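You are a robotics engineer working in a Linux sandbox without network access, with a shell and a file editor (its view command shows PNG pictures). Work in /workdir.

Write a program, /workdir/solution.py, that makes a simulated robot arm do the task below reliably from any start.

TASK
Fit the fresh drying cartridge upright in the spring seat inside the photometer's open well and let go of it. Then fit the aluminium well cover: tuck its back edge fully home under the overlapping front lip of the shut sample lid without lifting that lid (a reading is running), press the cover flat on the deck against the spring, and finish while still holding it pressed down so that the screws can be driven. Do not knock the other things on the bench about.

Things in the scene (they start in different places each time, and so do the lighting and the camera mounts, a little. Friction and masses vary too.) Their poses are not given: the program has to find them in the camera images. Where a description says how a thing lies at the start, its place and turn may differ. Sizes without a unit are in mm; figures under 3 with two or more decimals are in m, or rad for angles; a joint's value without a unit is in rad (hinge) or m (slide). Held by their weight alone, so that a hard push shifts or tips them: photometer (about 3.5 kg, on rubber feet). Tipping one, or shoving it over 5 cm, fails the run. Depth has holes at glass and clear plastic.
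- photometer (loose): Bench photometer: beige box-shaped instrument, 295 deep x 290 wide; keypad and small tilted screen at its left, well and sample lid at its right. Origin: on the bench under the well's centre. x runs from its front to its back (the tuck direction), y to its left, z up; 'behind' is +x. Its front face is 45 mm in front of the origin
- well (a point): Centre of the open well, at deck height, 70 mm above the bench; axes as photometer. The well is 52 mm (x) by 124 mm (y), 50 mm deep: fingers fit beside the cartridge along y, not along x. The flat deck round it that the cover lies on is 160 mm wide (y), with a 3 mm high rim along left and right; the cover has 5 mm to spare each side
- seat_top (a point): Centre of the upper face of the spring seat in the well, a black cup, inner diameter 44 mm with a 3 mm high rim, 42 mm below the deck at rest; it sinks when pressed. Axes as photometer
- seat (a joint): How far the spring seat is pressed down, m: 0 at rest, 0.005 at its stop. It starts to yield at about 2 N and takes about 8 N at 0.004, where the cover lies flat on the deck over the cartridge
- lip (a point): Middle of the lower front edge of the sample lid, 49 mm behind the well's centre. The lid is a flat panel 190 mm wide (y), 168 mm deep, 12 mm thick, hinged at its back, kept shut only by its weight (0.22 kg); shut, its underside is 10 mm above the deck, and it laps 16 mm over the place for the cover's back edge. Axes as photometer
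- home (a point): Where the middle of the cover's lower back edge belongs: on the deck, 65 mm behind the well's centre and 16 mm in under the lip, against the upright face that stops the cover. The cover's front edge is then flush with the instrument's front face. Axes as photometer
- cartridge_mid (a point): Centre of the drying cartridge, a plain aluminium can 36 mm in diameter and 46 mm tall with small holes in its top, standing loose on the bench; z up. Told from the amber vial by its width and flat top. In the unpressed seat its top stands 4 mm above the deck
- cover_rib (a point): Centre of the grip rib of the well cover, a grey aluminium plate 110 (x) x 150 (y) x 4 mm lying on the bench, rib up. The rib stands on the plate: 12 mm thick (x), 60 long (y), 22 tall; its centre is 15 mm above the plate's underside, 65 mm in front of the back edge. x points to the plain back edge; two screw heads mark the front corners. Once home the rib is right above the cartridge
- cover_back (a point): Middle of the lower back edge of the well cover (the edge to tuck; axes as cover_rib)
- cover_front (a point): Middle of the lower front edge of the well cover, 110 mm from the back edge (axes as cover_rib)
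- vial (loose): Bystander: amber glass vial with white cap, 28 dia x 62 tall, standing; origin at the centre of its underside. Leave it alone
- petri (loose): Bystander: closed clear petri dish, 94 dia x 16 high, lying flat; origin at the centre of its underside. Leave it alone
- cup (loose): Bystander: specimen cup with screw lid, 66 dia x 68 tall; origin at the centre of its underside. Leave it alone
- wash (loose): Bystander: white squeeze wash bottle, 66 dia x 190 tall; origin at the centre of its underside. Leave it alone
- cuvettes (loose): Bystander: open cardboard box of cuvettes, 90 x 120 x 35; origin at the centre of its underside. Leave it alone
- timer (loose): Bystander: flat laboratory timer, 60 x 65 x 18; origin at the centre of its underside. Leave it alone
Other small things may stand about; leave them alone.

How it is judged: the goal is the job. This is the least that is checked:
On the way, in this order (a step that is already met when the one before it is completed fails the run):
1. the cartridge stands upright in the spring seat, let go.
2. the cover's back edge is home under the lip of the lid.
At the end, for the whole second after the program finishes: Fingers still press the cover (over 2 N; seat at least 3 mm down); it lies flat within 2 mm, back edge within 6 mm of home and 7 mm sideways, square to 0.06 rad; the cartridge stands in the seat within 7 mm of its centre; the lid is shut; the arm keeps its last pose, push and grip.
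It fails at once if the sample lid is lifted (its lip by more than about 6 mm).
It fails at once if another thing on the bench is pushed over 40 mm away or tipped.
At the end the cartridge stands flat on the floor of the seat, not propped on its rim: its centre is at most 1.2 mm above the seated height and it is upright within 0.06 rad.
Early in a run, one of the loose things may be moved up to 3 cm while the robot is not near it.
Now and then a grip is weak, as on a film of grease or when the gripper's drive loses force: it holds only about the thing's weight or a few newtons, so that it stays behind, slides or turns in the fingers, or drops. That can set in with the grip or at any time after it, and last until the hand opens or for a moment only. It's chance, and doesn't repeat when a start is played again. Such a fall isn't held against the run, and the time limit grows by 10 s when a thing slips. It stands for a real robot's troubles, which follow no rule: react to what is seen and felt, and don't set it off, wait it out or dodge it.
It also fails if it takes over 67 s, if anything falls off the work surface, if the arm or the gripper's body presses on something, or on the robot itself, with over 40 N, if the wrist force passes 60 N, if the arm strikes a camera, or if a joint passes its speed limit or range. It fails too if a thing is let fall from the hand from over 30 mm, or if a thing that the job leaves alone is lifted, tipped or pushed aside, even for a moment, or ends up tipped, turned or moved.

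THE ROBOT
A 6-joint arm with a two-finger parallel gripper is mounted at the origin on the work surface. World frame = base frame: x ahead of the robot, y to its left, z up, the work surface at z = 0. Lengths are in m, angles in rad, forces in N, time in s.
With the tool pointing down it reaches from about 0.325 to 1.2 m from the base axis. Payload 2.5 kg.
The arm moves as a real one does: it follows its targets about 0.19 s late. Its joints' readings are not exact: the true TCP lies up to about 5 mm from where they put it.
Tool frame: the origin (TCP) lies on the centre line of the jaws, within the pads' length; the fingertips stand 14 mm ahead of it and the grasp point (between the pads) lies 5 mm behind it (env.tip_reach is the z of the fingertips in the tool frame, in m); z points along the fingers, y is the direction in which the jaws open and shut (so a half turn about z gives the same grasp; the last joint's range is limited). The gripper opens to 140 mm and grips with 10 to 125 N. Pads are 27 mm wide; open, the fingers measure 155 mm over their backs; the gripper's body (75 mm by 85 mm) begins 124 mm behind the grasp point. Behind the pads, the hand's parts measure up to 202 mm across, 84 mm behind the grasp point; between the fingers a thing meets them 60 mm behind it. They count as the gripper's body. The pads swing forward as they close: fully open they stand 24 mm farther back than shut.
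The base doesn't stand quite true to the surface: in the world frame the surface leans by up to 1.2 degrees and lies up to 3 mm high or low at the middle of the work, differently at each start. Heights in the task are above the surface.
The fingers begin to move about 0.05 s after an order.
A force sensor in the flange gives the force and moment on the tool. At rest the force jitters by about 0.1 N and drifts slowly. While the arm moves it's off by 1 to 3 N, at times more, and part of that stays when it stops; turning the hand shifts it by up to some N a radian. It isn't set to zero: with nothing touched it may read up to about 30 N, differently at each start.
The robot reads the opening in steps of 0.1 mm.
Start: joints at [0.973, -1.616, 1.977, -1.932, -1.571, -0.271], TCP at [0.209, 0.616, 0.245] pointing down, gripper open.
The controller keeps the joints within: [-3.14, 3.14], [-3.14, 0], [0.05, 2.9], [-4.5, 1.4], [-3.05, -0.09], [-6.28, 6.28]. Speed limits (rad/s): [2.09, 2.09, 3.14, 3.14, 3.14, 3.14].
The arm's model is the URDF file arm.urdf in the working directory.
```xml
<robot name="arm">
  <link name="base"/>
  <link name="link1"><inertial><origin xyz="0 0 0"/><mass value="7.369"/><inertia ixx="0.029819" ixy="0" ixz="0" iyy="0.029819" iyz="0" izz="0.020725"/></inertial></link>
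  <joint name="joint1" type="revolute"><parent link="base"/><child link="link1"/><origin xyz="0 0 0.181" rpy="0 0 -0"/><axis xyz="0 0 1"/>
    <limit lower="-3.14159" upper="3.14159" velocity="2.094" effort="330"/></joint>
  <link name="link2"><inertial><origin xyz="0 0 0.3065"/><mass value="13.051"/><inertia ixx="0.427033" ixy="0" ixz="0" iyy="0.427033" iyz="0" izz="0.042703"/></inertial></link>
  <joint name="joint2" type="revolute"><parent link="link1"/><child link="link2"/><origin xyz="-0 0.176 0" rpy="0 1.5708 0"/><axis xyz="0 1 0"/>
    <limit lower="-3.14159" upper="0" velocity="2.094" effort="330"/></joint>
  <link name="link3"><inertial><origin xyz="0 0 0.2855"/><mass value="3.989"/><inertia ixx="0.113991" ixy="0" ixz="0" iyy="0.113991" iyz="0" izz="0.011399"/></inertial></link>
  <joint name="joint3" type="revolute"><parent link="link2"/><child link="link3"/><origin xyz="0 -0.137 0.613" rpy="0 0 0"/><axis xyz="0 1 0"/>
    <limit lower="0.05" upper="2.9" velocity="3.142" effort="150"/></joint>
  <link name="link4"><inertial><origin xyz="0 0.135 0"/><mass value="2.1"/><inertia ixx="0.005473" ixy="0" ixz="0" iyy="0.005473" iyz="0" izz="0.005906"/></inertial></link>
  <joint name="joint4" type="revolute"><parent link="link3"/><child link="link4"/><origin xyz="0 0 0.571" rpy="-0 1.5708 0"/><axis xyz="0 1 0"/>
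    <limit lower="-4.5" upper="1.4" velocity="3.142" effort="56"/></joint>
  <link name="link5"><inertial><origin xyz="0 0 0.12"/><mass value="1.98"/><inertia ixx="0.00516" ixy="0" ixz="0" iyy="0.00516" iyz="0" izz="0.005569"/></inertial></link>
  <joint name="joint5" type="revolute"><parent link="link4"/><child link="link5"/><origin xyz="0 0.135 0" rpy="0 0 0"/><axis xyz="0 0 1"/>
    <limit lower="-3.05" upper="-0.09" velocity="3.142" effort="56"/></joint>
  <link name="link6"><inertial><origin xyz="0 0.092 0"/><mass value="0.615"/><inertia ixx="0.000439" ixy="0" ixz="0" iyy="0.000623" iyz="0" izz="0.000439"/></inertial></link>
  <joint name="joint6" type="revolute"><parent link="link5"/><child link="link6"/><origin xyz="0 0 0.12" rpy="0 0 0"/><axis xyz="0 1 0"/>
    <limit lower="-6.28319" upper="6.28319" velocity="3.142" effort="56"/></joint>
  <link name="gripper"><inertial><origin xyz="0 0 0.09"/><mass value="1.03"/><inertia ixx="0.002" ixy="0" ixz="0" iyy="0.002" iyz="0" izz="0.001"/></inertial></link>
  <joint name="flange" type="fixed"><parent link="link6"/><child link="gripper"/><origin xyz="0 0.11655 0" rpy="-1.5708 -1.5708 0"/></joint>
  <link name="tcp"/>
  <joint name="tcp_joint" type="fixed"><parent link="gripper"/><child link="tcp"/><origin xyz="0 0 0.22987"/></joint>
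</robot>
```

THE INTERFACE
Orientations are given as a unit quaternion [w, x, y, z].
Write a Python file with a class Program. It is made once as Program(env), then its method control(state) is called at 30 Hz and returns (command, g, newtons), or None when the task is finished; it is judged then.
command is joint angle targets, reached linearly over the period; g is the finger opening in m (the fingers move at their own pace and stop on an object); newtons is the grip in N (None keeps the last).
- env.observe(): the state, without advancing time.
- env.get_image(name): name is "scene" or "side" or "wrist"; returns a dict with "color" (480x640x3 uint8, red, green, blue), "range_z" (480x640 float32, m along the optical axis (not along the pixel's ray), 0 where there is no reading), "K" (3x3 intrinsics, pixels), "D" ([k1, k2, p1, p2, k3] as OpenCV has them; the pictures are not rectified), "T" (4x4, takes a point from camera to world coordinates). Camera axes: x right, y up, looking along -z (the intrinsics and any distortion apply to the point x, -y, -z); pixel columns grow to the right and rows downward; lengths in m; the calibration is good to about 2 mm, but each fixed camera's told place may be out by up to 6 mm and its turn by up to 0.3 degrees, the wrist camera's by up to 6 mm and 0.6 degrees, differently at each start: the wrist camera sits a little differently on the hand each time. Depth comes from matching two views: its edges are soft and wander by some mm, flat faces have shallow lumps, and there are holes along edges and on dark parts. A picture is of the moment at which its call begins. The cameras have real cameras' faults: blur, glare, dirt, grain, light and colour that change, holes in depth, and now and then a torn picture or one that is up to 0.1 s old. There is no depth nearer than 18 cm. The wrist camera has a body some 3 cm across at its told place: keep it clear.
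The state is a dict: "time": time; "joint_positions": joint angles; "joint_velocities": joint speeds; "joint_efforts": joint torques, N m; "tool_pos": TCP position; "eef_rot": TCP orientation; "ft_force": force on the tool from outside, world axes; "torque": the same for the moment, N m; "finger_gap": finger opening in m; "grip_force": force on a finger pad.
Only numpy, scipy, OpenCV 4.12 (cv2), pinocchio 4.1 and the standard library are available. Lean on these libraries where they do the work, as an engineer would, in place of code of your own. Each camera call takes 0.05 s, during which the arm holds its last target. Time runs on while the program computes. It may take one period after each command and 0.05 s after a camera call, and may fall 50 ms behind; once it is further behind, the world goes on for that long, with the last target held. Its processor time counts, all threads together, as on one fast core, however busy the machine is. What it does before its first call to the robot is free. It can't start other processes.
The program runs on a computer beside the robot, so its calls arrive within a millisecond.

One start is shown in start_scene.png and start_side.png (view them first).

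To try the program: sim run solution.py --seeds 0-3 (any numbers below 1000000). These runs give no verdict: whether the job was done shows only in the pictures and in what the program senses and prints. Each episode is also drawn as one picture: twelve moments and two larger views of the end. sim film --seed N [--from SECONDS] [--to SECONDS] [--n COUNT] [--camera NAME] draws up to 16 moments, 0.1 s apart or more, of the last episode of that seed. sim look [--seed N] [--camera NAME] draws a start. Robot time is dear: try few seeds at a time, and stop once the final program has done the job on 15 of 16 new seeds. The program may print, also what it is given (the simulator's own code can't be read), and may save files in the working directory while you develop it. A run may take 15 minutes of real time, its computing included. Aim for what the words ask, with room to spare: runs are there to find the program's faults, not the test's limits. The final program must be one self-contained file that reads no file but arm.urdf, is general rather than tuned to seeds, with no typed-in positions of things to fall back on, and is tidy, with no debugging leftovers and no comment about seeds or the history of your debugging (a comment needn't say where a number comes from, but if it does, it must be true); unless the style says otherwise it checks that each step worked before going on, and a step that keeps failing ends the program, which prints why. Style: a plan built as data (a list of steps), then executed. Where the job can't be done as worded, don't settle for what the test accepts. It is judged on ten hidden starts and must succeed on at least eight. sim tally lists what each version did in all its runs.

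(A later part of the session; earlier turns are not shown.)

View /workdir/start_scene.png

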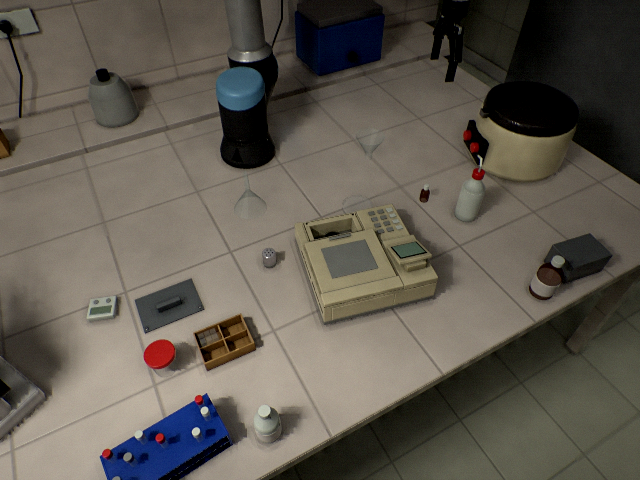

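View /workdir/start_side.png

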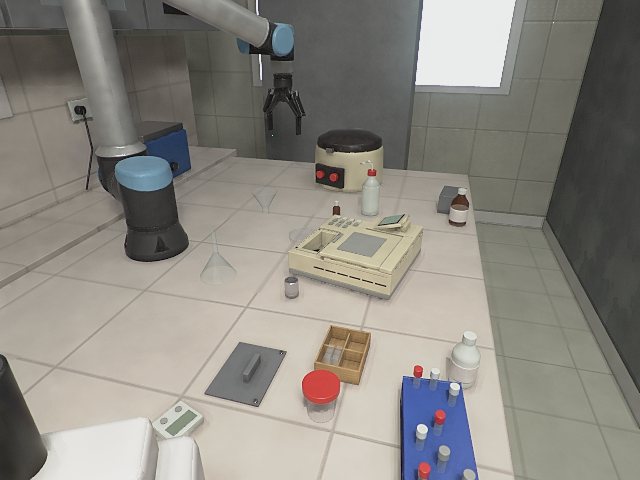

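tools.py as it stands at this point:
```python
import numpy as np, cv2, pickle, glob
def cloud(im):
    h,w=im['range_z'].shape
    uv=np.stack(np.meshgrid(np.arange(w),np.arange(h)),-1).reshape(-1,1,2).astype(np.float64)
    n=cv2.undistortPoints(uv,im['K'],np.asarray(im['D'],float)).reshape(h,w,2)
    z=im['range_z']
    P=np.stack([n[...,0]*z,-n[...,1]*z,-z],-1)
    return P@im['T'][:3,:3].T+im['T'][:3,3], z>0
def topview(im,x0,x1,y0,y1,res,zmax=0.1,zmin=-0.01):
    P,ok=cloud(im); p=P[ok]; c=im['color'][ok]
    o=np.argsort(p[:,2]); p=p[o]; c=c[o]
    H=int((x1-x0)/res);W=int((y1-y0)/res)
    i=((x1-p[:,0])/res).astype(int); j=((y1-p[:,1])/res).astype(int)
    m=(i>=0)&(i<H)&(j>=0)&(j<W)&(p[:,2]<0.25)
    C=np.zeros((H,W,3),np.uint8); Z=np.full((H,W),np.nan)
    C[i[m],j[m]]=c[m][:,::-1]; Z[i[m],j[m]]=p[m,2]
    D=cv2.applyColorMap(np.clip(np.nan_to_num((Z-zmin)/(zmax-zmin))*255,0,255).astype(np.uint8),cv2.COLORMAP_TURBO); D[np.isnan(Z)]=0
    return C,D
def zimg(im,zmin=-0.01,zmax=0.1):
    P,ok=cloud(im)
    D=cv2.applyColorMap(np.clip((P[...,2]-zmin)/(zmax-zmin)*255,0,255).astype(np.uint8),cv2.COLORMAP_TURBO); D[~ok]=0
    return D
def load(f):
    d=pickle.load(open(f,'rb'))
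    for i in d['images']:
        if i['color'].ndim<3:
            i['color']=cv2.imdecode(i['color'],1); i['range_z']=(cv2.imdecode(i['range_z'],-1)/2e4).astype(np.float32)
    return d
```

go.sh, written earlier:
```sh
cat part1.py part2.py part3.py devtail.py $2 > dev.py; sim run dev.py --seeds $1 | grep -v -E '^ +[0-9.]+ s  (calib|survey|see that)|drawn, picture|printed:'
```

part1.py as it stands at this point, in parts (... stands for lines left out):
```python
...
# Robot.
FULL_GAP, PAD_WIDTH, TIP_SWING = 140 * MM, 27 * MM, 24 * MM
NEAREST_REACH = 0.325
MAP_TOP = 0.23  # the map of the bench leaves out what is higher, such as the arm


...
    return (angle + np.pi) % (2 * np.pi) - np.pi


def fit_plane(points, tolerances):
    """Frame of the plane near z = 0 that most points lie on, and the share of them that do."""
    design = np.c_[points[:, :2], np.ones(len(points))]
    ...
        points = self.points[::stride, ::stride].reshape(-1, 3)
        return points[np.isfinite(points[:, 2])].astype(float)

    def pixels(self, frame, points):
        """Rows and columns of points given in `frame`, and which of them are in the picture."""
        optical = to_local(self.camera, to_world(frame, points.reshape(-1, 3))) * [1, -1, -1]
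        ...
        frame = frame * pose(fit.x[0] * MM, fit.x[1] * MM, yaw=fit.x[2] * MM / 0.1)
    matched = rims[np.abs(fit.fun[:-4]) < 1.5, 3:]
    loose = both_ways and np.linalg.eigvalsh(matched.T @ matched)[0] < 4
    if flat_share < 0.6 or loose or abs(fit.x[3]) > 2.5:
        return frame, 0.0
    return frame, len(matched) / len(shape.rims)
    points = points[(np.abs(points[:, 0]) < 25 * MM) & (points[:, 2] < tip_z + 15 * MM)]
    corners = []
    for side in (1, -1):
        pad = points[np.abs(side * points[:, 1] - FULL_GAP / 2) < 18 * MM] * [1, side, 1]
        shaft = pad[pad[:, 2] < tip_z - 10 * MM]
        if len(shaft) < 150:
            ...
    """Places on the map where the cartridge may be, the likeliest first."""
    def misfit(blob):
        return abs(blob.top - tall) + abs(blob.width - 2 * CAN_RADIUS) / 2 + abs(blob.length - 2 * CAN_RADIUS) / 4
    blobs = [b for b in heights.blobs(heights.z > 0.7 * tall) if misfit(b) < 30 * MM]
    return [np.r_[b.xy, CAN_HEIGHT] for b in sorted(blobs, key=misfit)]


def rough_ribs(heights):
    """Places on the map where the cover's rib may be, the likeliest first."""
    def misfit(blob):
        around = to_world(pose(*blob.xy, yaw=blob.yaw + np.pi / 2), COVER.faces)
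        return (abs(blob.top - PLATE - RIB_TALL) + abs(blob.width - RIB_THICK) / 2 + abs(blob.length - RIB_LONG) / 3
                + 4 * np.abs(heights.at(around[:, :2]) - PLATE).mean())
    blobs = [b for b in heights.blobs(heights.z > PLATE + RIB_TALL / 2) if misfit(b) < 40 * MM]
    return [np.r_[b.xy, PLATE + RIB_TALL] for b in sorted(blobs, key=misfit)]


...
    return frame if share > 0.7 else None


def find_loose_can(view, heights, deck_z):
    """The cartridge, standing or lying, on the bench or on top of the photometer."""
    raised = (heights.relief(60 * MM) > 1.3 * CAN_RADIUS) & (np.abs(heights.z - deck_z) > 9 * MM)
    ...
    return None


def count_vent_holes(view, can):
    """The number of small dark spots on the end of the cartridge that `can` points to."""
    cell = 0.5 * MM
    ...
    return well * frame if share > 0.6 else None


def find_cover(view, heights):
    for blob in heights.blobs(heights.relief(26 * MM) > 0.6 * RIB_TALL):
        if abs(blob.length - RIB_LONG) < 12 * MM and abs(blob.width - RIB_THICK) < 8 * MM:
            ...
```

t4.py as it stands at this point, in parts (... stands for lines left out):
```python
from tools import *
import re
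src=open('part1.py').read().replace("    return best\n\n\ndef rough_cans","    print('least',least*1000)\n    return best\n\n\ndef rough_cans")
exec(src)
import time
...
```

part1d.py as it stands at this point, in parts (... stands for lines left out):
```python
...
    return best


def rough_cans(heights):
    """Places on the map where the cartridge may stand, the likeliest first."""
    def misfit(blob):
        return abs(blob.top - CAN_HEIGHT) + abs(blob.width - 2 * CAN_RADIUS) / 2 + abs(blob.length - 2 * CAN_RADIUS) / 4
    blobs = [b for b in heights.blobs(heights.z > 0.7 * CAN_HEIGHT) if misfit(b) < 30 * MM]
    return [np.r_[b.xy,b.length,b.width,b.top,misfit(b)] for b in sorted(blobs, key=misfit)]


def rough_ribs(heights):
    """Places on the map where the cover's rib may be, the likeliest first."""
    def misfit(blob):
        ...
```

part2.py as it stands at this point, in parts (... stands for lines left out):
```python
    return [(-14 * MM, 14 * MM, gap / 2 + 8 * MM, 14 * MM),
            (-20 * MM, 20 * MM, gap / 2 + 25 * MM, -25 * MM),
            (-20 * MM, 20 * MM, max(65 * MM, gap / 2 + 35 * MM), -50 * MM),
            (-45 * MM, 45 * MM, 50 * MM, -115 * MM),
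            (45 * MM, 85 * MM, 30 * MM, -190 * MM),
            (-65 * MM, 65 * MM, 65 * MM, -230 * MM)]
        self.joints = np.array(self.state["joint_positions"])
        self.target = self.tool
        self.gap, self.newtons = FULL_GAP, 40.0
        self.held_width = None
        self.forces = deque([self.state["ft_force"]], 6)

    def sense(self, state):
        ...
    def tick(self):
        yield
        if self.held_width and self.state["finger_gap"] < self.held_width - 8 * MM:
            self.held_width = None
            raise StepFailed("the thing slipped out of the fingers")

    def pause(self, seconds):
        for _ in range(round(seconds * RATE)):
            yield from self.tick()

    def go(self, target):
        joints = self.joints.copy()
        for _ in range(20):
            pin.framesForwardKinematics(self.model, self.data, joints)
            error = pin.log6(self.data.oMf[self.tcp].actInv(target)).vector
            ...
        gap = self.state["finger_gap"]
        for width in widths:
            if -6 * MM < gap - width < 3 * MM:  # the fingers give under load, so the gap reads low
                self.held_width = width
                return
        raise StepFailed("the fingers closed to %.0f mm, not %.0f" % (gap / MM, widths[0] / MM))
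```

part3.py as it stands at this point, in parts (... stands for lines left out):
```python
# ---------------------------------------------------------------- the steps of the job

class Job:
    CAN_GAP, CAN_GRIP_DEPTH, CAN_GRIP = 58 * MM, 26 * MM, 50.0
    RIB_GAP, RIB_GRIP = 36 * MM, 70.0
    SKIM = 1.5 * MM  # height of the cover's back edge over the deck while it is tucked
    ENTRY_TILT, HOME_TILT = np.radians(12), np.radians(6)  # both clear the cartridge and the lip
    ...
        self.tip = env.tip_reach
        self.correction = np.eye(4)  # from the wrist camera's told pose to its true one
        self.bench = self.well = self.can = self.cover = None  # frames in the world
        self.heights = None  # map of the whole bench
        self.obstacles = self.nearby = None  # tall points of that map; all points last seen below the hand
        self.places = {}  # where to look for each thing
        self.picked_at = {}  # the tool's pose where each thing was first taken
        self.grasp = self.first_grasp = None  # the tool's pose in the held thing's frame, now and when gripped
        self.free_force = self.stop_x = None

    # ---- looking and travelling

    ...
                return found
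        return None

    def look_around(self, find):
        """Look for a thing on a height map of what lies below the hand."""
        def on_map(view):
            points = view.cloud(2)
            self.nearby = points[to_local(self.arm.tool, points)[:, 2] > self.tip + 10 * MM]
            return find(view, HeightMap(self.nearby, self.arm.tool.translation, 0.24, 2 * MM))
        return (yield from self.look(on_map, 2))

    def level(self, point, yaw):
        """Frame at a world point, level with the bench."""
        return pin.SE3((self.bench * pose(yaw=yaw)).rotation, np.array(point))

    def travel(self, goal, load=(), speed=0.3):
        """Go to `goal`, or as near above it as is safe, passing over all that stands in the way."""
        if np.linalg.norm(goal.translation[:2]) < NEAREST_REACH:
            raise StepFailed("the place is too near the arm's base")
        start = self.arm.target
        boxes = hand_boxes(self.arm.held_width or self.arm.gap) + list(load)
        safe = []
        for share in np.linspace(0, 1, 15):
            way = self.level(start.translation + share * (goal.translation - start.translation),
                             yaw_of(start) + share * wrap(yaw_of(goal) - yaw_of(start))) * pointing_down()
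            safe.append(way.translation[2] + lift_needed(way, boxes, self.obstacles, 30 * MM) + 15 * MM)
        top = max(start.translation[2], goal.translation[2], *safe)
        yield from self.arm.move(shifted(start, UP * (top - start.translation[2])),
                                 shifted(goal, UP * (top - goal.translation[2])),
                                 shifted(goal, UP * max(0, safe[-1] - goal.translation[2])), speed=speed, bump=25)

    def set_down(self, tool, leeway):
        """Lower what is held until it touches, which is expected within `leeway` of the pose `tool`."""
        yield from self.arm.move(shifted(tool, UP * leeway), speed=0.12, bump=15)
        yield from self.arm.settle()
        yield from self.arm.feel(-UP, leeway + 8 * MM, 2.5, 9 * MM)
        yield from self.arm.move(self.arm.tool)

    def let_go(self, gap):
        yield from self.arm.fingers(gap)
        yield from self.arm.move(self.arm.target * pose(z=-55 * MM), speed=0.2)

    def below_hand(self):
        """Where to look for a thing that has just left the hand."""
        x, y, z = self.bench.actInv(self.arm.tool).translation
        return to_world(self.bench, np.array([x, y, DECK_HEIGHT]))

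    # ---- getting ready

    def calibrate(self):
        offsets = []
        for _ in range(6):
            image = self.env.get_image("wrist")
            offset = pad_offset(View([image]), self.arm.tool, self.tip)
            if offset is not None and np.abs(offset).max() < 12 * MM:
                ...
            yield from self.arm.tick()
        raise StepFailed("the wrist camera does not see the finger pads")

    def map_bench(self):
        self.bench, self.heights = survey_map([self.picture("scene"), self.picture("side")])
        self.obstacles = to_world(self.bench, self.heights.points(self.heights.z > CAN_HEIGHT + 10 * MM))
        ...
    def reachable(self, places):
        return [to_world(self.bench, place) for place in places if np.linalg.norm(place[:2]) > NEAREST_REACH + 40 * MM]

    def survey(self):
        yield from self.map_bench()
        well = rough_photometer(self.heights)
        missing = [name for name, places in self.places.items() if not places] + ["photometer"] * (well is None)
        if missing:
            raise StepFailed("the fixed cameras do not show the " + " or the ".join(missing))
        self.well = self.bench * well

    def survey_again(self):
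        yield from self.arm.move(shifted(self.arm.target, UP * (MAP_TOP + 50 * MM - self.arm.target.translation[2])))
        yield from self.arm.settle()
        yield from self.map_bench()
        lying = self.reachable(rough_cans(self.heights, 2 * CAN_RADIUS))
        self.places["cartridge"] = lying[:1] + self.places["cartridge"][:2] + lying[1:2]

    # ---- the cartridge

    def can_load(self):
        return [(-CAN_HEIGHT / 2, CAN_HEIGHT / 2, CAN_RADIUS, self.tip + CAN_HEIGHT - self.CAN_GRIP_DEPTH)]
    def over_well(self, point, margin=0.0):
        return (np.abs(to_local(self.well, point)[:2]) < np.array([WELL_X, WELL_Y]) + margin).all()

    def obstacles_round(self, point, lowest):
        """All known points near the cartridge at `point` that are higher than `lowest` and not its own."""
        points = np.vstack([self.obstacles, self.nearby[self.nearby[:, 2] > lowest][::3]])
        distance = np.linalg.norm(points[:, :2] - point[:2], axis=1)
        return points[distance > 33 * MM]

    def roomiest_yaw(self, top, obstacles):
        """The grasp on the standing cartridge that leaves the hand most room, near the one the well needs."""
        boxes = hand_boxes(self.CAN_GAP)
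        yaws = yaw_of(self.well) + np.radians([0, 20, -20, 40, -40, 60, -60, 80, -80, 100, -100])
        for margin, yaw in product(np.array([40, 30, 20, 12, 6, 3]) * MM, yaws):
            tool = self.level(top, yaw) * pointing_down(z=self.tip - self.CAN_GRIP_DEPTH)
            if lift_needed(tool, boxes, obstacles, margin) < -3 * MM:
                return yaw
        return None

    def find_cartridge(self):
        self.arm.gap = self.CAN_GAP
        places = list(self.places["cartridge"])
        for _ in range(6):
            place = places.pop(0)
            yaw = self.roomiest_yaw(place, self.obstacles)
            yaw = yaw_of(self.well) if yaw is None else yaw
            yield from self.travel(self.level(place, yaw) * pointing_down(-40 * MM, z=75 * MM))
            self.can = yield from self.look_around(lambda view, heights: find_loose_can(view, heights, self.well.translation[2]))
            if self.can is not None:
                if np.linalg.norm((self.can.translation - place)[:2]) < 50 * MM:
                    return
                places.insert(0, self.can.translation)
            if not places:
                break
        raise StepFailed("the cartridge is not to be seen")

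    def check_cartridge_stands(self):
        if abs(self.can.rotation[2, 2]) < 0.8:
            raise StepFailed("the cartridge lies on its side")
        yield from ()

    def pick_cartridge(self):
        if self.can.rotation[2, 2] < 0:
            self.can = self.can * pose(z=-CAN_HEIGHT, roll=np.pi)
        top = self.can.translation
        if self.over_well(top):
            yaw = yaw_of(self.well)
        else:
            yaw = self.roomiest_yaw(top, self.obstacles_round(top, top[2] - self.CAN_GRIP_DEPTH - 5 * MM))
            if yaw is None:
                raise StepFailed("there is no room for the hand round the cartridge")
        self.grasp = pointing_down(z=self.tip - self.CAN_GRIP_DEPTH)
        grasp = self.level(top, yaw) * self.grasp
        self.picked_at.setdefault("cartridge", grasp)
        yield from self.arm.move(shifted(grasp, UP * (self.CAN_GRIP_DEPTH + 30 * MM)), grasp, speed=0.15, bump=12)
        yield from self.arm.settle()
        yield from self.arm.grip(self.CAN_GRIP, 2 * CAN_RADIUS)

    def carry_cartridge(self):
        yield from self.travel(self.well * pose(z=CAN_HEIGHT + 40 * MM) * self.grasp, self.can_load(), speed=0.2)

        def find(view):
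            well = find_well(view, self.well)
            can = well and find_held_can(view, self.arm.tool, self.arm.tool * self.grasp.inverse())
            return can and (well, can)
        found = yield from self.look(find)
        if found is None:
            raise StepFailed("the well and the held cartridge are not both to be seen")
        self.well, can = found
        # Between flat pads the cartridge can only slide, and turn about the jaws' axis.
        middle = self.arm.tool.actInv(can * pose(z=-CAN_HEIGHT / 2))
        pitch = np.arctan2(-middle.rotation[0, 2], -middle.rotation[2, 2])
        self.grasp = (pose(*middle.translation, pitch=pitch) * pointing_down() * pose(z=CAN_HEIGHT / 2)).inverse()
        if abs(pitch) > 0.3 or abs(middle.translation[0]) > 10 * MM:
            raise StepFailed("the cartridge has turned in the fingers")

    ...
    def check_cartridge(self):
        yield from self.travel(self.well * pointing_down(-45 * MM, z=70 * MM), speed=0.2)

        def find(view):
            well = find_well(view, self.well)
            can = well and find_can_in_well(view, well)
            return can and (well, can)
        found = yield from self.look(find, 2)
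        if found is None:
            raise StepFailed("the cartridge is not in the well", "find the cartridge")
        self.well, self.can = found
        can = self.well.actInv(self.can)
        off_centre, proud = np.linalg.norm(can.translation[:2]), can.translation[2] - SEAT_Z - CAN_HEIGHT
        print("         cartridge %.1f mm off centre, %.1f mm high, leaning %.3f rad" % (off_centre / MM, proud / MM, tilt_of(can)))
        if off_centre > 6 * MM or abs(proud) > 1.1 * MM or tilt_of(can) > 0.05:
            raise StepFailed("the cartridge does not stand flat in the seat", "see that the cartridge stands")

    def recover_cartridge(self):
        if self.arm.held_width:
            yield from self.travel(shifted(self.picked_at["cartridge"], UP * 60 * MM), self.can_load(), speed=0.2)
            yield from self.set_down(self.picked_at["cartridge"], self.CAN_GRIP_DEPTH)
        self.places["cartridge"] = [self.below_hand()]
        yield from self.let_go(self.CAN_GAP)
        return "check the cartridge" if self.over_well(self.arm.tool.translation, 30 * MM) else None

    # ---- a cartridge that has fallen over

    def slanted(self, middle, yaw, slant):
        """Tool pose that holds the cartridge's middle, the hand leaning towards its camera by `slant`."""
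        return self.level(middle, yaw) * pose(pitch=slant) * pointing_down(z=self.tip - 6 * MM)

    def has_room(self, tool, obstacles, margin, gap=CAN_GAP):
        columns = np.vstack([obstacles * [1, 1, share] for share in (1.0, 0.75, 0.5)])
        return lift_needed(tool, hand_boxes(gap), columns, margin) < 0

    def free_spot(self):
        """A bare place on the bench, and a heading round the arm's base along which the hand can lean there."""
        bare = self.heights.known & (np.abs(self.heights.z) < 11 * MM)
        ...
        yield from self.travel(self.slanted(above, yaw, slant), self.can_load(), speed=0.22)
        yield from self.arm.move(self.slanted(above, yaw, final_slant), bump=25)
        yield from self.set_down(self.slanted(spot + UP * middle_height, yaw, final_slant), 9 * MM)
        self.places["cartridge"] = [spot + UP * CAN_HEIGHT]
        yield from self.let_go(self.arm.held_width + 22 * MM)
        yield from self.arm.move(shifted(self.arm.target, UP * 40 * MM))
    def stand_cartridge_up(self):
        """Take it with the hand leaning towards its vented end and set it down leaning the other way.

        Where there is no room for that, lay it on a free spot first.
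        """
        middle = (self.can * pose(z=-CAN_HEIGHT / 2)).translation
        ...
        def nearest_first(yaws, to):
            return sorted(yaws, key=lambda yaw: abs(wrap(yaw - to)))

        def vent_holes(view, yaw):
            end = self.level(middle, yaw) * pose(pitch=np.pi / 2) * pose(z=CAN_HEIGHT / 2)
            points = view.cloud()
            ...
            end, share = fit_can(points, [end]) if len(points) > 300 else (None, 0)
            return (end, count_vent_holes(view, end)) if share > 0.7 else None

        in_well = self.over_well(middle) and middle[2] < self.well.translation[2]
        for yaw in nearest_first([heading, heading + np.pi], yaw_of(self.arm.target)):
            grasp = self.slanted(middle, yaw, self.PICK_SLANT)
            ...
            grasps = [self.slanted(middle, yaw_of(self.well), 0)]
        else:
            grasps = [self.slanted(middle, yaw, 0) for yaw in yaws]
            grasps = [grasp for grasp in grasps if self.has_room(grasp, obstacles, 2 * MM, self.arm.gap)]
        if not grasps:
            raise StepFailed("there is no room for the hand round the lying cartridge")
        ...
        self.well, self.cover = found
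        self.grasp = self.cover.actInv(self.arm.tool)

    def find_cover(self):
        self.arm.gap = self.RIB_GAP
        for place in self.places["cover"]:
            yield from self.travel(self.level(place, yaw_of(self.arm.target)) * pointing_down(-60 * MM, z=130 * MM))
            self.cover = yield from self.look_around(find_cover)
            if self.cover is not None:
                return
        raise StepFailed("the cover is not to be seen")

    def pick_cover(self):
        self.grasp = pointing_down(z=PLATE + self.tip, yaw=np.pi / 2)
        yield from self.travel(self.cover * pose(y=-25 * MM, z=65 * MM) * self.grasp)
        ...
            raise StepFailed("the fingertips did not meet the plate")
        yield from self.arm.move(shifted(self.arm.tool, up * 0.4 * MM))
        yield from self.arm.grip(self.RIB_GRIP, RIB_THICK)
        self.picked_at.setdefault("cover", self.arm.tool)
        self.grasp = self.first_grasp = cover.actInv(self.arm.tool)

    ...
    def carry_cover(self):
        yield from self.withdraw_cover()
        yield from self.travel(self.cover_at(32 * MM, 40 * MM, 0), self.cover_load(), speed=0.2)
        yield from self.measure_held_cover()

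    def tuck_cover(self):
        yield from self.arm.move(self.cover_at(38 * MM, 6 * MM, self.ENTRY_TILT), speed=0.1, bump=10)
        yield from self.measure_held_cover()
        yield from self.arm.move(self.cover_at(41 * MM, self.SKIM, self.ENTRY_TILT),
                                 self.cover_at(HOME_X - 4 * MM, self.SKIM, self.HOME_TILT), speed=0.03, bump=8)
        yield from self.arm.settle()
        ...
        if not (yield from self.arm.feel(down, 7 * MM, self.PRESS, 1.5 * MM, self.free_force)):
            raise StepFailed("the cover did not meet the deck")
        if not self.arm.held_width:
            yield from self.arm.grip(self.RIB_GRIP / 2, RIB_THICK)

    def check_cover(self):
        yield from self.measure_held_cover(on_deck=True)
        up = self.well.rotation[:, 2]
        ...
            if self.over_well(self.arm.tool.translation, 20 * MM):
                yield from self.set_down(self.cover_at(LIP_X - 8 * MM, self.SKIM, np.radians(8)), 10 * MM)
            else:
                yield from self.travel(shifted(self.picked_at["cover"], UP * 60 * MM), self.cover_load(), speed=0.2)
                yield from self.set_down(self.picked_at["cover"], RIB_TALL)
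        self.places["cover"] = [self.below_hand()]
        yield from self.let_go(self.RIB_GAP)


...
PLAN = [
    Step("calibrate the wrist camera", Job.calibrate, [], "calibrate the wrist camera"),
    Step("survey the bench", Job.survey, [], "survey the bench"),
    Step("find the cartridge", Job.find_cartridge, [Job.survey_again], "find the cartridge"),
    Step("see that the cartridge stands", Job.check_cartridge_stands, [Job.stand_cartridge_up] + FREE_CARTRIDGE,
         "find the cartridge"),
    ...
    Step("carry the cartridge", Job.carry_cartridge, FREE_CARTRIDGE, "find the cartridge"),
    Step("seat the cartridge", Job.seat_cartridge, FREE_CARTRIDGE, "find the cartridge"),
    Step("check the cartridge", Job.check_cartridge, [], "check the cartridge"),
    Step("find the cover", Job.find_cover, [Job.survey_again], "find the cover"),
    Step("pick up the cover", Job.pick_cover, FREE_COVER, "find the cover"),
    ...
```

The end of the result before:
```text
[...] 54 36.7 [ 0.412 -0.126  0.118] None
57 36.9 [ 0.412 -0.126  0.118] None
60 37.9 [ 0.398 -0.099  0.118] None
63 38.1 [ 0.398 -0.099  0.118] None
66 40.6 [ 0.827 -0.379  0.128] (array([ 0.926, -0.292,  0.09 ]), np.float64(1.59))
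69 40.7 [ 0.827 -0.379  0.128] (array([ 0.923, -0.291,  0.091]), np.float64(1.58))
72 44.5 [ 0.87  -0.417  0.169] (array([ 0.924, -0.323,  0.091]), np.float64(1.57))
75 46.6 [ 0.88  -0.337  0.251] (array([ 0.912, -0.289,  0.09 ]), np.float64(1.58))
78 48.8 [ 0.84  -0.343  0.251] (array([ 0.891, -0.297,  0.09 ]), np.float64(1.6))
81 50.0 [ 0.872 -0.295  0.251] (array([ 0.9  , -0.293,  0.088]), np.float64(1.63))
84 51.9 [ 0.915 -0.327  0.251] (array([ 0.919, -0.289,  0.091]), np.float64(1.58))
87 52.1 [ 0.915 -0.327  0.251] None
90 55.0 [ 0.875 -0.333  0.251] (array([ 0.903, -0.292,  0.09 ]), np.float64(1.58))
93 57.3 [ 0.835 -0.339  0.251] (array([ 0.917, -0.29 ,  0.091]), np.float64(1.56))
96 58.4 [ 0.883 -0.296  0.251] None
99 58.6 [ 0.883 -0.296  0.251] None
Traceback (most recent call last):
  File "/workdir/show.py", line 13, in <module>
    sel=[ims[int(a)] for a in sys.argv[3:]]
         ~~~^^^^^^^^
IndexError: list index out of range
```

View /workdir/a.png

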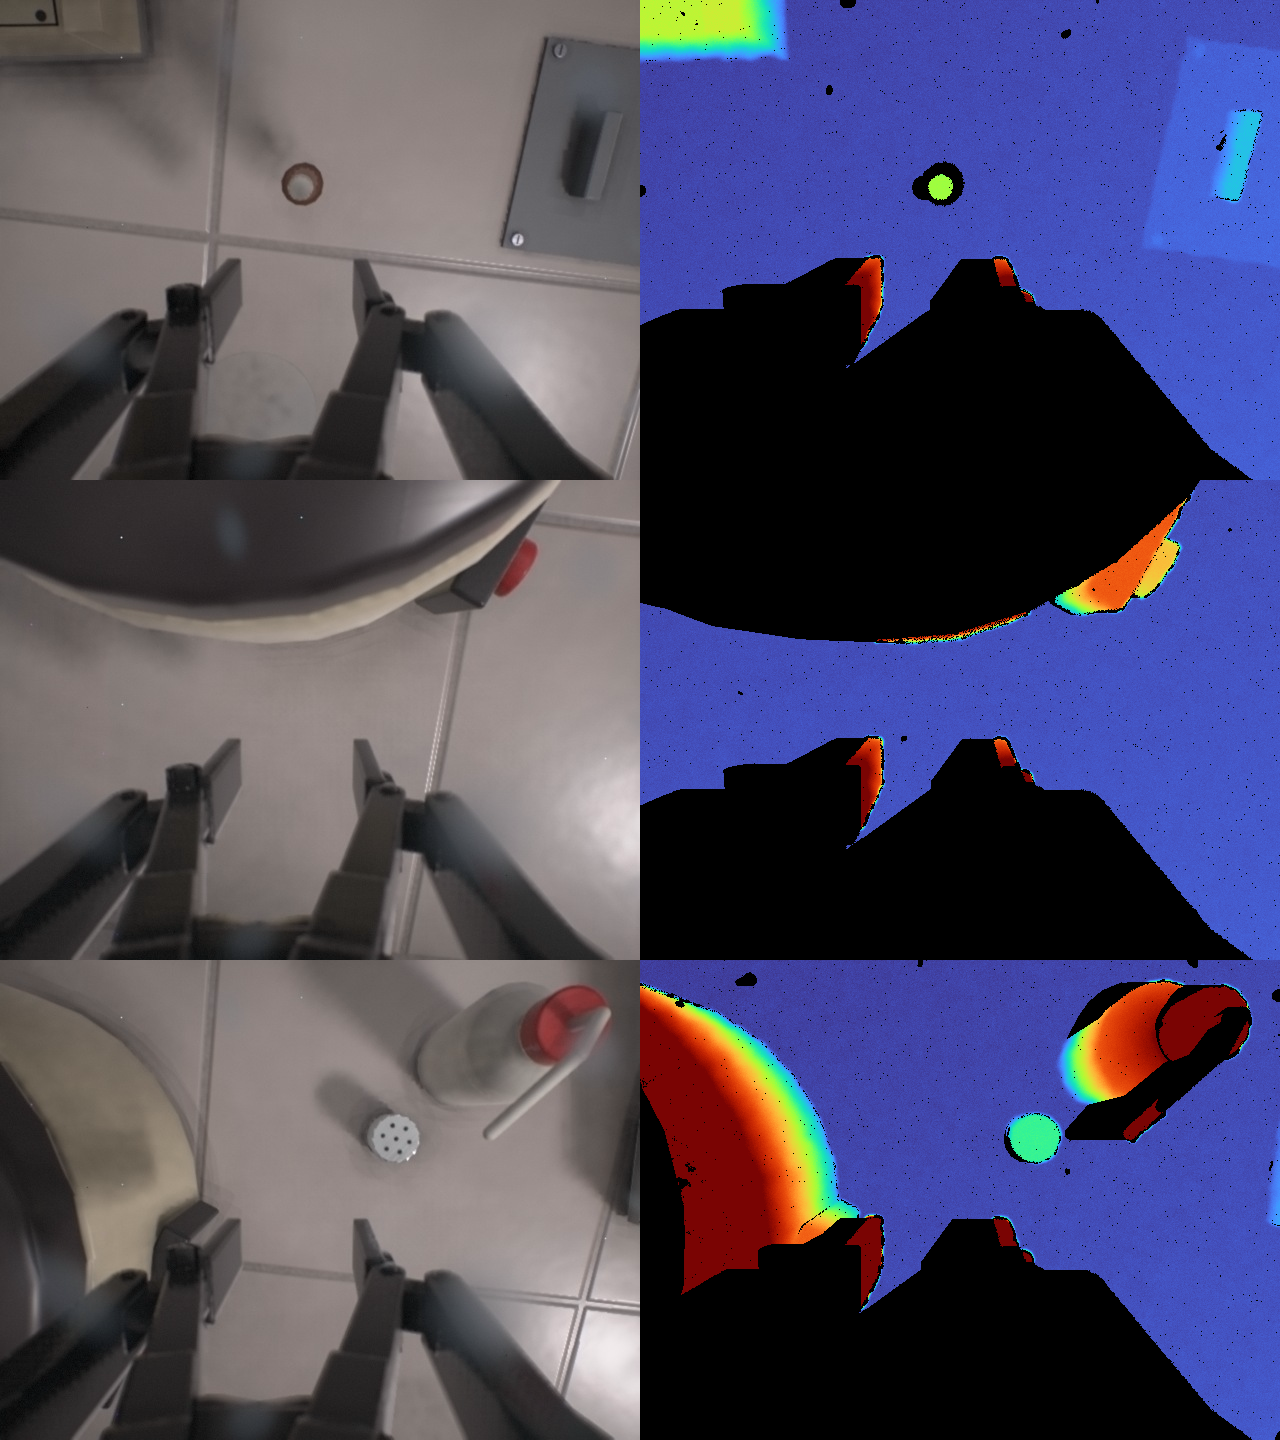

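```bash
cd /workdir; python3 - <<'E'
def rep(a,b):
    global s
    assert s.count(a)==1,(s.count(a),a); s=s.replace(a,b)
def between(a,b,new):
    global s
    i=s.index(a); j=s.index(b,i); s=s[:i]+new+s[j:]
s=open('part1.py').read()
rep('''    def pixels(self, frame, points):''','''    def cloud_beyond(self, tool, reach):
        """The points farther than `reach` along the tool, without those that the fingers' soft edges strew."""
        hand = cv2.transform(self.points, tool.inverse().homogeneous[2:3]) < reach
        points = self.points[cv2.dilate(hand.astype(np.uint8), np.ones((15, 15), np.uint8)) == 0]
        return points[np.isfinite(points[:, 2])].astype(float)

    def pixels(self, frame, points):''')
rep('''def fit_plane(''','''def thinned(points, cell):
    """One of the points from each cube of a grid."""
    keys = np.floor(points / cell).astype(np.int64) @ [1 << 32, 1 << 16, 1]
    return points[np.unique(keys, return_index=True)[1]]


def fit_plane(''')
between('def rough_cans','def rough_ribs','''def rough_cans(heights):
    """Places on the map where the cartridge may stand, the likeliest first."""
    def misfit(blob):
        return abs(blob.top - CAN_HEIGHT) + abs(blob.width - 2 * CAN_RADIUS) / 2 + abs(blob.length - 2 * CAN_RADIUS) / 4
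    blobs = [b for b in heights.blobs(heights.z > 0.7 * CAN_HEIGHT) if misfit(b) < 11 * MM]
    return [b.xy for b in sorted(blobs, key=misfit)]


''')
rep('''if misfit(b) < 40 * MM]
    return [np.r_[b.xy, PLATE + RIB_TALL] for''','''if misfit(b) < 30 * MM]
    return [b.xy for''')
between('def find_loose_can','def count_vent_holes','''def find_loose_can(view, heights, well, may_lie):
    """The cartridge, on the bench or on top of the photometer."""
    def supported(frame, half_height):
        x, y, z = to_local(well, (frame * pose(z=-CAN_HEIGHT / 2)).translation) - UP * half_height
        on_photometer = -CAN_RADIUS < x - FRONT_X < BODY_DEPTH and -CAN_RADIUS < y + LID_Y < BODY_WIDTH
        return abs(z + DECK_HEIGHT) < 12 * MM or (on_photometer and z > -12 * MM)

    raised = (heights.relief(60 * MM) > 1.3 * CAN_RADIUS) & (np.abs(heights.z - well.translation[2]) > 9 * MM)
    for blob in heights.blobs(cv2.morphologyEx(raised.astype(np.uint8), cv2.MORPH_OPEN, np.ones((5, 5)))):
        if not 28 * MM < blob.length < 58 * MM or not 26 * MM < blob.width < 48 * MM:
            continue
        frame, match = fit_shape(view, pose(*blob.xy, blob.top), CAN, (7 * MM, 4 * MM))
        if match > 0.6 and tilt_of(frame) < 0.3 and supported(frame, CAN_HEIGHT / 2):
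            return frame
        points = view.cloud()
        points = points[(np.linalg.norm(points[:, :2] - blob.xy, axis=1) < 32 * MM)
                        & (np.abs(points[:, 2] - blob.top) < CAN_RADIUS)]
        if may_lie and len(points) > 300:
            middle = pose(*blob.xy, blob.top - CAN_RADIUS, pitch=np.pi / 2, yaw=blob.yaw)
            frame, share = fit_can(points, [middle * pose(z=CAN_HEIGHT / 2)])
            if share > 0.7 and abs(tilt_of(frame) - np.pi / 2) < 0.4 and supported(frame, CAN_RADIUS):
                return frame
    return None


''')
rep("if flat_share < 0.6 or loose or abs(fit.x[3]) > 2.5:","if flat_share < 0.6 or loose or not -3.0 < fit.x[3] < 2.0:")
open('part1.py','w').write(s)

s=open('part2.py').read()
rep('''        self.held_width = None
        self.forces''','''        self.held_width = self.gripped_at = None
        self.watch_grip = False
        self.forces''')
rep('''            raise StepFailed("the thing slipped out of the fingers")
''','''            raise StepFailed("the thing slipped out of the fingers")
        # A weak grip is worth renewing while the thing can still go straight back down.
        if self.held_width and self.watch_grip and self.state["grip_force"] < 0.3 * self.newtons and self.over_grip_place():
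            self.watch_grip = False
            raise StepFailed("the grip has gone weak")

    def over_grip_place(self):
        return np.linalg.norm((self.target.translation - self.gripped_at.translation)[:2]) < 12 * MM
''')
rep('''                self.held_width = width
''','''                self.held_width, self.gripped_at, self.watch_grip = width, self.target, True
''')
rep('''            (-45 * MM, 45 * MM, 50 * MM, -115 * MM),''','''            (-43 * MM, 43 * MM, 45 * MM, -120 * MM),''')
open('part2.py','w').write(s)

s=open('part3.py').read()
rep("CAN_GAP, CAN_GRIP_DEPTH, CAN_GRIP = 58 * MM, 26 * MM, 50.0\n","CAN_GAP, CAN_GRIP_DEPTH, CAN_GRIP = 58 * MM, 26 * MM, 50.0\n")
rep('''        self.heights = None  # map of the whole bench
        self.obstacles = self.nearby = None  # tall points of that map; all points last seen below the hand
        self.places = {}  # where to look for each thing
''','''        self.heights = None  # the fixed cameras' map of the bench
        self.obstacles = self.nearby = None  # all tall points known; all points last seen below the hand
        self.hints = {}  # where to look first for each thing
        self.can_has_slipped = self.can_upside_down = False
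''')
rep("        self.free_force = self.stop_x = None\n","        self.way_out = self.free_force = self.stop_x = None\n")
between('    def look_around','    def level','''    def look_around(self, find):
        """Bring the obstacles up to date, and look for a thing on a height map of what lies below the hand."""
        def on_map(view):
            self.nearby = view.cloud_beyond(self.arm.tool, self.tip + 15 * MM)
            height = to_local(self.bench, self.nearby)[:, 2]
            seen, _ = view.probe(pin.SE3.Identity(), self.obstacles)
            seen_through = seen[:, 2] < self.obstacles[:, 2] - 20 * MM
            self.obstacles = thinned(np.vstack([self.obstacles[~seen_through], self.nearby[height > TALL][::4]]), 6 * MM)
            low = self.nearby[height < DECK_HEIGHT + LID_TOP + CAN_HEIGHT + 8 * MM]
            return find(view, HeightMap(low, view.camera.translation, 0.32, 2 * MM))
        return (yield from self.look(on_map, 2))

    def search(self, name, find):
        """Look from above at the hinted places and then, nearest first, over the whole bench in reach."""
        def look_at(place):
            outward = self.level(self.on_bench(place), np.arctan2(place[1], place[0]))
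            setback = min(70 * MM, np.linalg.norm(place) - NEAREST_REACH - 20 * MM)
            yield from self.travel(outward * pointing_down(-setback, z=MAP_TOP + 30 * MM))
            return (yield from self.look_around(find))

        hints = list(self.hints[name])
        sweep = [radius * np.array([np.cos(azimuth), np.sin(azimuth)])
                 for radius, azimuth in product((0.48, 0.68), np.radians([-42, 0, 42]))]
        while hints or sweep:
            sweep.sort(key=lambda place: np.linalg.norm(place - self.arm.target.translation[:2]))
            place = (hints or sweep).pop(0)
            found = yield from look_at(place)
            if found is not None:
                if np.linalg.norm(found.translation[:2] - place) > 70 * MM:
                    found = (yield from look_at(found.translation[:2])) or found
                self.hints[name] = [found.translation[:2].copy()]
                return found
        raise StepFailed("the %s is not to be seen" % name)

    def on_bench(self, xy):
        return to_world(self.bench, np.r_[xy, 0])

''')
between('    def set_down','    # ---- getting ready','''    def set_down(self, tool, leeway):
        """Lower what is held until it touches, which is expected within `leeway` of the pose `tool`."""
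        yield from self.arm.move(shifted(tool, UP * leeway), speed=0.12, bump=15)
        yield from self.arm.settle()
        yield from self.arm.feel(-UP, leeway + 8 * MM, 2.5, 9 * MM)
        yield from self.arm.move(self.arm.tool)

    def put_back(self, name, load, leeway):
        """Set what is held down where it came from."""
        if self.arm.over_grip_place():
            lifted = self.arm.tool.translation[2] - self.arm.gripped_at.translation[2]
            yield from self.set_down(self.arm.gripped_at, np.clip(lifted, 0, leeway))
        else:
            entry, tool = self.picked_at[name]
            yield from self.travel(entry, load, speed=0.2)
            yield from self.set_down(tool, leeway)

    def let_go(self, gap):
        yield from self.arm.fingers(gap)
        yield from self.arm.move(self.arm.target * pose(z=-55 * MM), speed=0.2)

''')
between('    def map_bench','    # ---- the cartridge\n','''    def survey(self):
        self.bench, self.heights = survey_map([self.picture("scene"), self.picture("side")])
        yield from self.arm.tick()
        well = rough_photometer(self.heights)
        if well is None:
            raise StepFailed("the fixed cameras do not show the photometer")
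        self.well = self.bench * well
        tops = self.heights.points(self.heights.z > TALL)
        columns = np.vstack([tops * [1, 1, share] for share in (1.0, 0.7, 0.4)])
        self.obstacles = thinned(to_world(self.bench, columns[columns[:, 2] > TALL]), 6 * MM)
        for name, places in (("cartridge", rough_cans(self.heights)), ("cover", rough_ribs(self.heights))):
            self.hints[name] = [place for place in places if np.linalg.norm(place) > NEAREST_REACH][:2]

''')
between('    def obstacles_round','        def find(view):\n            well = find_well(view, self.well)\n            can = well and find_held_can','''    def obstacles_round(self, point, lowest):
        """All known points near the cartridge at `point` that are higher than `lowest` and not its own."""
        points = np.vstack([self.obstacles, thinned(self.nearby[self.nearby[:, 2] > lowest], 5 * MM)])
        distance = np.linalg.norm(points[:, :2] - point[:2], axis=1)
        return points[(distance < 0.3) & ((distance > 33 * MM) | (points[:, 2] > point[2] + CAN_HEIGHT))]

    def hand_at(self, point, yaw, slant, beyond):
        """Tool pose with the fingertips `beyond` the point, the hand leaning towards its camera by `slant`."""
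        return self.level(point, yaw) * pose(pitch=slant) * pointing_down(z=self.tip - beyond)

    def has_room(self, tool, obstacles, margin):
        """Whether the hand can get to `tool` along its own axis."""
        return lift_needed(tool, hand_boxes(self.arm.gap), obstacles, margin) < -min(margin, 8 * MM)

    def roomiest_grasp(self, top):
        """Yaw and slant of the hand on the standing cartridge: upright and as the well needs, where there is room."""
        if self.over_well(top):
            return yaw_of(self.well), 0.0
        obstacles = self.obstacles_round(top, top[2] - self.CAN_GRIP_DEPTH - 5 * MM)
        yaws = yaw_of(self.well) + np.radians(sorted(range(-160, 181, 20), key=abs))
        for margin, slants in ((30, [0]), (18, [0]), (18, [12, -12, 20, -20]), (10, [0, 12, -12, 20, -20]), (4, [0, 20, -20])):
            for slant, yaw in product(np.radians(slants), yaws):
                if self.has_room(self.can_grasp(top, yaw, slant), obstacles, margin * MM):
                    return yaw, slant
        raise StepFailed("there is no room for the hand round the cartridge")

    def can_grasp(self, top, yaw, slant):
        return self.hand_at(top - self.bench.rotation[:, 2] * (self.CAN_GRIP_DEPTH - 10 * MM), yaw, slant, 10 * MM)

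    def find_cartridge(self):
        def find(view, heights):
            can = find_loose_can(view, heights, self.well, self.can_has_slipped)
            self.can_upside_down = bool(can and self.can_has_slipped and count_vent_holes(view, can) < 2)
            return can
        self.arm.gap = self.CAN_GAP
        self.can = yield from self.search("cartridge", find)

    def check_cartridge_stands(self):
        if abs(self.can.rotation[2, 2]) < 0.8:
            raise StepFailed("the cartridge lies on its side")
        yield from ()

    def pick_cartridge(self):
        if self.can.rotation[2, 2] < 0:
            self.can = self.can * pose(z=-CAN_HEIGHT, roll=np.pi)
        yaw, slant = self.roomiest_grasp(self.can.translation)
        entry = self.can_grasp(self.can.translation, yaw, slant) * pose(z=-0.22 if slant else -0.12)
        yield from self.travel(entry)

        def find(view):
            can, match = fit_shape(view, self.can, CAN, (12 * MM, 6 * MM, 4 * MM))
            seen, _ = view.probe(self.can, CAN.faces)
            if np.mean(seen[:, 2] < -CAN_HEIGHT / 2) > 0.5:
                raise StepFailed("the cartridge has moved")
            return can if match > 0.45 else None
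        self.can = (yield from self.look(find, 2)) or self.can
        grasp = self.can_grasp(self.can.translation, yaw, slant)
        self.grasp = self.level(self.can.translation, yaw).actInv(grasp)
        self.way_out = entry if slant else grasp
        self.picked_at.setdefault("cartridge", (entry, grasp))
        yield from self.arm.move(grasp * pose(z=-60 * MM), grasp, speed=0.18, bump=12)
        yield from self.arm.settle()
        yield from self.arm.grip(self.CAN_GRIP, 2 * CAN_RADIUS)

    def carry_cartridge(self):
        hover = self.well * pointing_down(z=CAN_HEIGHT + 40 * MM + self.tip - self.CAN_GRIP_DEPTH)
        yield from self.arm.move(self.way_out, speed=0.2, bump=25)
        yield from self.travel(hover, self.can_load(), speed=0.2)

''')
rep("if abs(pitch) > 0.3 or abs(middle.translation[0]) > 10 * MM:","if abs(pitch) > 0.43 or abs(middle.translation[0] - 10 * MM * np.sin(pitch)) > 9 * MM:")
rep('''        self.well, self.can = found
        can = self.well.actInv''','''        self.well, self.can = found
        self.can_upside_down = False
        can = self.well.actInv''')
between('    def recover_cartridge','    def free_spot','''    def recover_cartridge(self):
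        self.can_has_slipped = True
        if self.arm.held_width:
            yield from self.put_back("cartridge", self.can_load(), self.CAN_GRIP_DEPTH)
        self.hints["cartridge"] = [self.arm.tool.translation[:2]]
        yield from self.let_go(self.CAN_GAP)
        return "check the cartridge" if self.over_well(self.arm.tool.translation, 25 * MM) else None

    # ---- a cartridge that has fallen over

    def slanted(self, middle, yaw, slant):
        return self.hand_at(middle, yaw, slant, 6 * MM)

''')
rep('''self.places["cartridge"] = [spot + UP * CAN_HEIGHT]''','''self.hints["cartridge"] = [spot[:2]]''')
rep("self.has_room(grasp, obstacles, 2 * MM, self.arm.gap)","self.has_room(grasp, obstacles, 2 * MM)")
between('    def find_cover','    def pick_cover','''    def find_cover(self):
        self.arm.gap = self.RIB_GAP
        self.cover = yield from self.search("cover", find_cover)

''')
rep('''self.picked_at.setdefault("cover", self.arm.tool)''','''self.picked_at.setdefault("cover", (shifted(grasp, up * 60 * MM), grasp))''')
rep('''            yield from self.arm.grip(self.RIB_GRIP / 2, RIB_THICK)
''','''            yield from self.arm.grip(self.RIB_GRIP / 2, RIB_THICK)
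            self.arm.watch_grip = False
''')
rep('''                yield from self.travel(shifted(self.picked_at["cover"], UP * 60 * MM), self.cover_load(), speed=0.2)
                yield from self.set_down(self.picked_at["cover"], RIB_TALL)
        self.places["cover"] = [self.below_hand()]
''','''                yield from self.put_back("cover", self.cover_load(), RIB_TALL)
        self.hints["cover"] = [self.arm.tool.translation[:2]]
''')
rep('''        yield from self.measure_held_cover()

    def tuck''','''        self.arm.watch_grip = False
        yield from self.measure_held_cover()

    def tuck''')
s=s.replace("[Job.survey_again]","[]")
# upside-down handling
rep('''            raise StepFailed("the cartridge lies on its side")
''','''            raise StepFailed("the cartridge lies on its side")
        if self.can_upside_down:
            raise StepFailed("the cartridge stands on its head")
''')
rep('''        Where there is no room for that, lay it on a free spot first.''','''        Where there is no room for that, or it stands on its head, lay it on a free spot first.''')
rep('''        def vent_holes(view, yaw):''','''        def vent_holes(view, yaw):''')
rep('''        in_well = self.over_well(middle) and''','''        if abs(self.can.rotation[2, 2]) > 0.8:
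            for yaw in yaw_of(self.arm.target) + np.radians([0, 45, -45, 90, -90, 135, -135, 180]):
                grasp = self.slanted(middle, yaw, self.PICK_SLANT)
                if self.has_room(grasp, obstacles, 6 * MM):
                    yield from self.travel(grasp * pose(z=-80 * MM))
                    yield from self.move_to_free_spot(grasp, self.PICK_SLANT, self.STAND_SLANT, CAN_HEIGHT / 2)
                    return
            raise StepFailed("there is no room for the hand round the cartridge")

        in_well = self.over_well(middle) and''')
open('part3.py','w').write(s)
s=open('part1.py').read()
rep("MAP_TOP = 0.23 ","TALL = CAN_HEIGHT + 10 * MM  # what the travelling hand and its load must keep clear of\nMAP_TOP = 0.23 ")
open('part1.py','w').write(s)
E
cat > t4.py <<'E'
from tools import *
src=open('part1.py').read().replace("return [b.xy for b in sorted(blobs, key=misfit)]","return [tuple((np.r_[b.xy,misfit(b)]*1000).round().astype(int).tolist()) for b in sorted(blobs, key=misfit)]").replace("< 11 * MM]","< 18 * MM]").replace("misfit(b) < 30 * MM","misfit(b) < 38 * MM")
exec(src)
import time
np.set_printoptions(precision=1,suppress=True)
for f in sorted(glob.glob('data/run*')):
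    d=load(f); V=[View([i for i in d['images'] if i['name']==n][:3]) for n in ('scene','side')]; W=d['well']
    b,h=survey_map(V);  w=b*rough_photometer(h)
    if W is not None: w=pin.SE3(W).actInv(w)
    print(f[-8:-4],w.translation*1000,np.degrees(yaw_of(w)).round(1),rough_cans(h),'|',rough_ribs(h))
E
python3 t4.py; bash go.sh 8
```

```text
6775 [  1.2 -12.5   1.6] -1.7 [(438, 395, 10), (443, -64, 11)] | [(434, -327, 18), (434, -596, 35)]
6161 [596.7  32.6  65.5] 13.2 [(548, 424, 6), (455, -153, 18)] | [(547, -274, 20), (463, 231, 36), (405, -582, 36)]
6161 [  1.6 -12.6  -4.7] -0.9 [(546, 424, 4), (453, -152, 16)] | [(548, -273, 20)]
5897 [-4.3 -2.1 -2.8] -1.5 [(516, 307, 7)] | [(442, -234, 21)]
7436 [-4.1 -6.3 -4.7] -1.3 [(443, -14, 5), (424, 393, 10), (894, -386, 18)] | [(459, -383, 22), (516, -589, 36), (620, -414, 37)]
1360 [-0.2 -9.4  0.5] -0.4 [(347, 340, 10), (457, -116, 10)] | [(487, -310, 30)]
7811 [ 1.3 -2.8  3.7] -1.3 [(390, 390, 6), (426, -45, 16)] | [(533, -364, 14), (402, -590, 32), (919, -206, 36), (212, -624, 36)]
3742 [ 0.  0. -0.] 0.0 [(449, -122, 15)] | [(495, -324, 20), (399, -606, 27), (207, -652, 33)]
seed 8: ran (40.34 s, 0.62 s of it while the program computed)
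  peaks (forces smoothed over 0.04 s; joint_speed as a share of its limit): {'wrist_N': 21.91, 'joint_speed': 0.56}
      0.6 s  find the cartridge
      4.7 s  pick up the cartridge
      9.9 s  carry the cartridge
               [dev] can grasp [  2.471  -0.031 -12.026] 0.359
     14.8 s  seat the cartridge
     18.7 s  check the cartridge
             cartridge 1.6 mm off centre, -0.1 mm high, leaning 0.002 rad
     20.3 s  find the cover
     22.7 s  pick up the cover
     27.4 s  carry the cover
               [dev] well [-0.182 -0.334 -0.027] in hand [ 0.442 -0.052  0.249] [ 0.    -0.003 -0.006] edge [32.929 -0.096 39.995]
     30.6 s  tuck the cover
               [dev] well [-0.535  0.233 -0.258] in hand [ 0.455  0.378 -0.036] [0.001 0.    0.   ] edge [38.898  0.168  5.931]
               [dev] well [-0.018 -0.5    0.705] in hand [0.163 0.016 0.006] [-0.    -0.     0.008] edge [65.543  1.293  0.863]
     35.3 s  press the cover
     38.0 s  check the cover
               [dev] well [ 0.915 -0.234 -0.198] in hand [-1.587  0.94   0.074] [ 0.002  0.008 -0.012] edge [63.48   0.139 -0.553]
             cover 1.5 mm short of home, 0.1 mm aside, turned -0.014 rad, -0.2 mm over the deck, push 21 N
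     38.8 s  Done: the cover is home and held down.
    t_end 38.8 data/run_075706_3742.pkl
1 run
```

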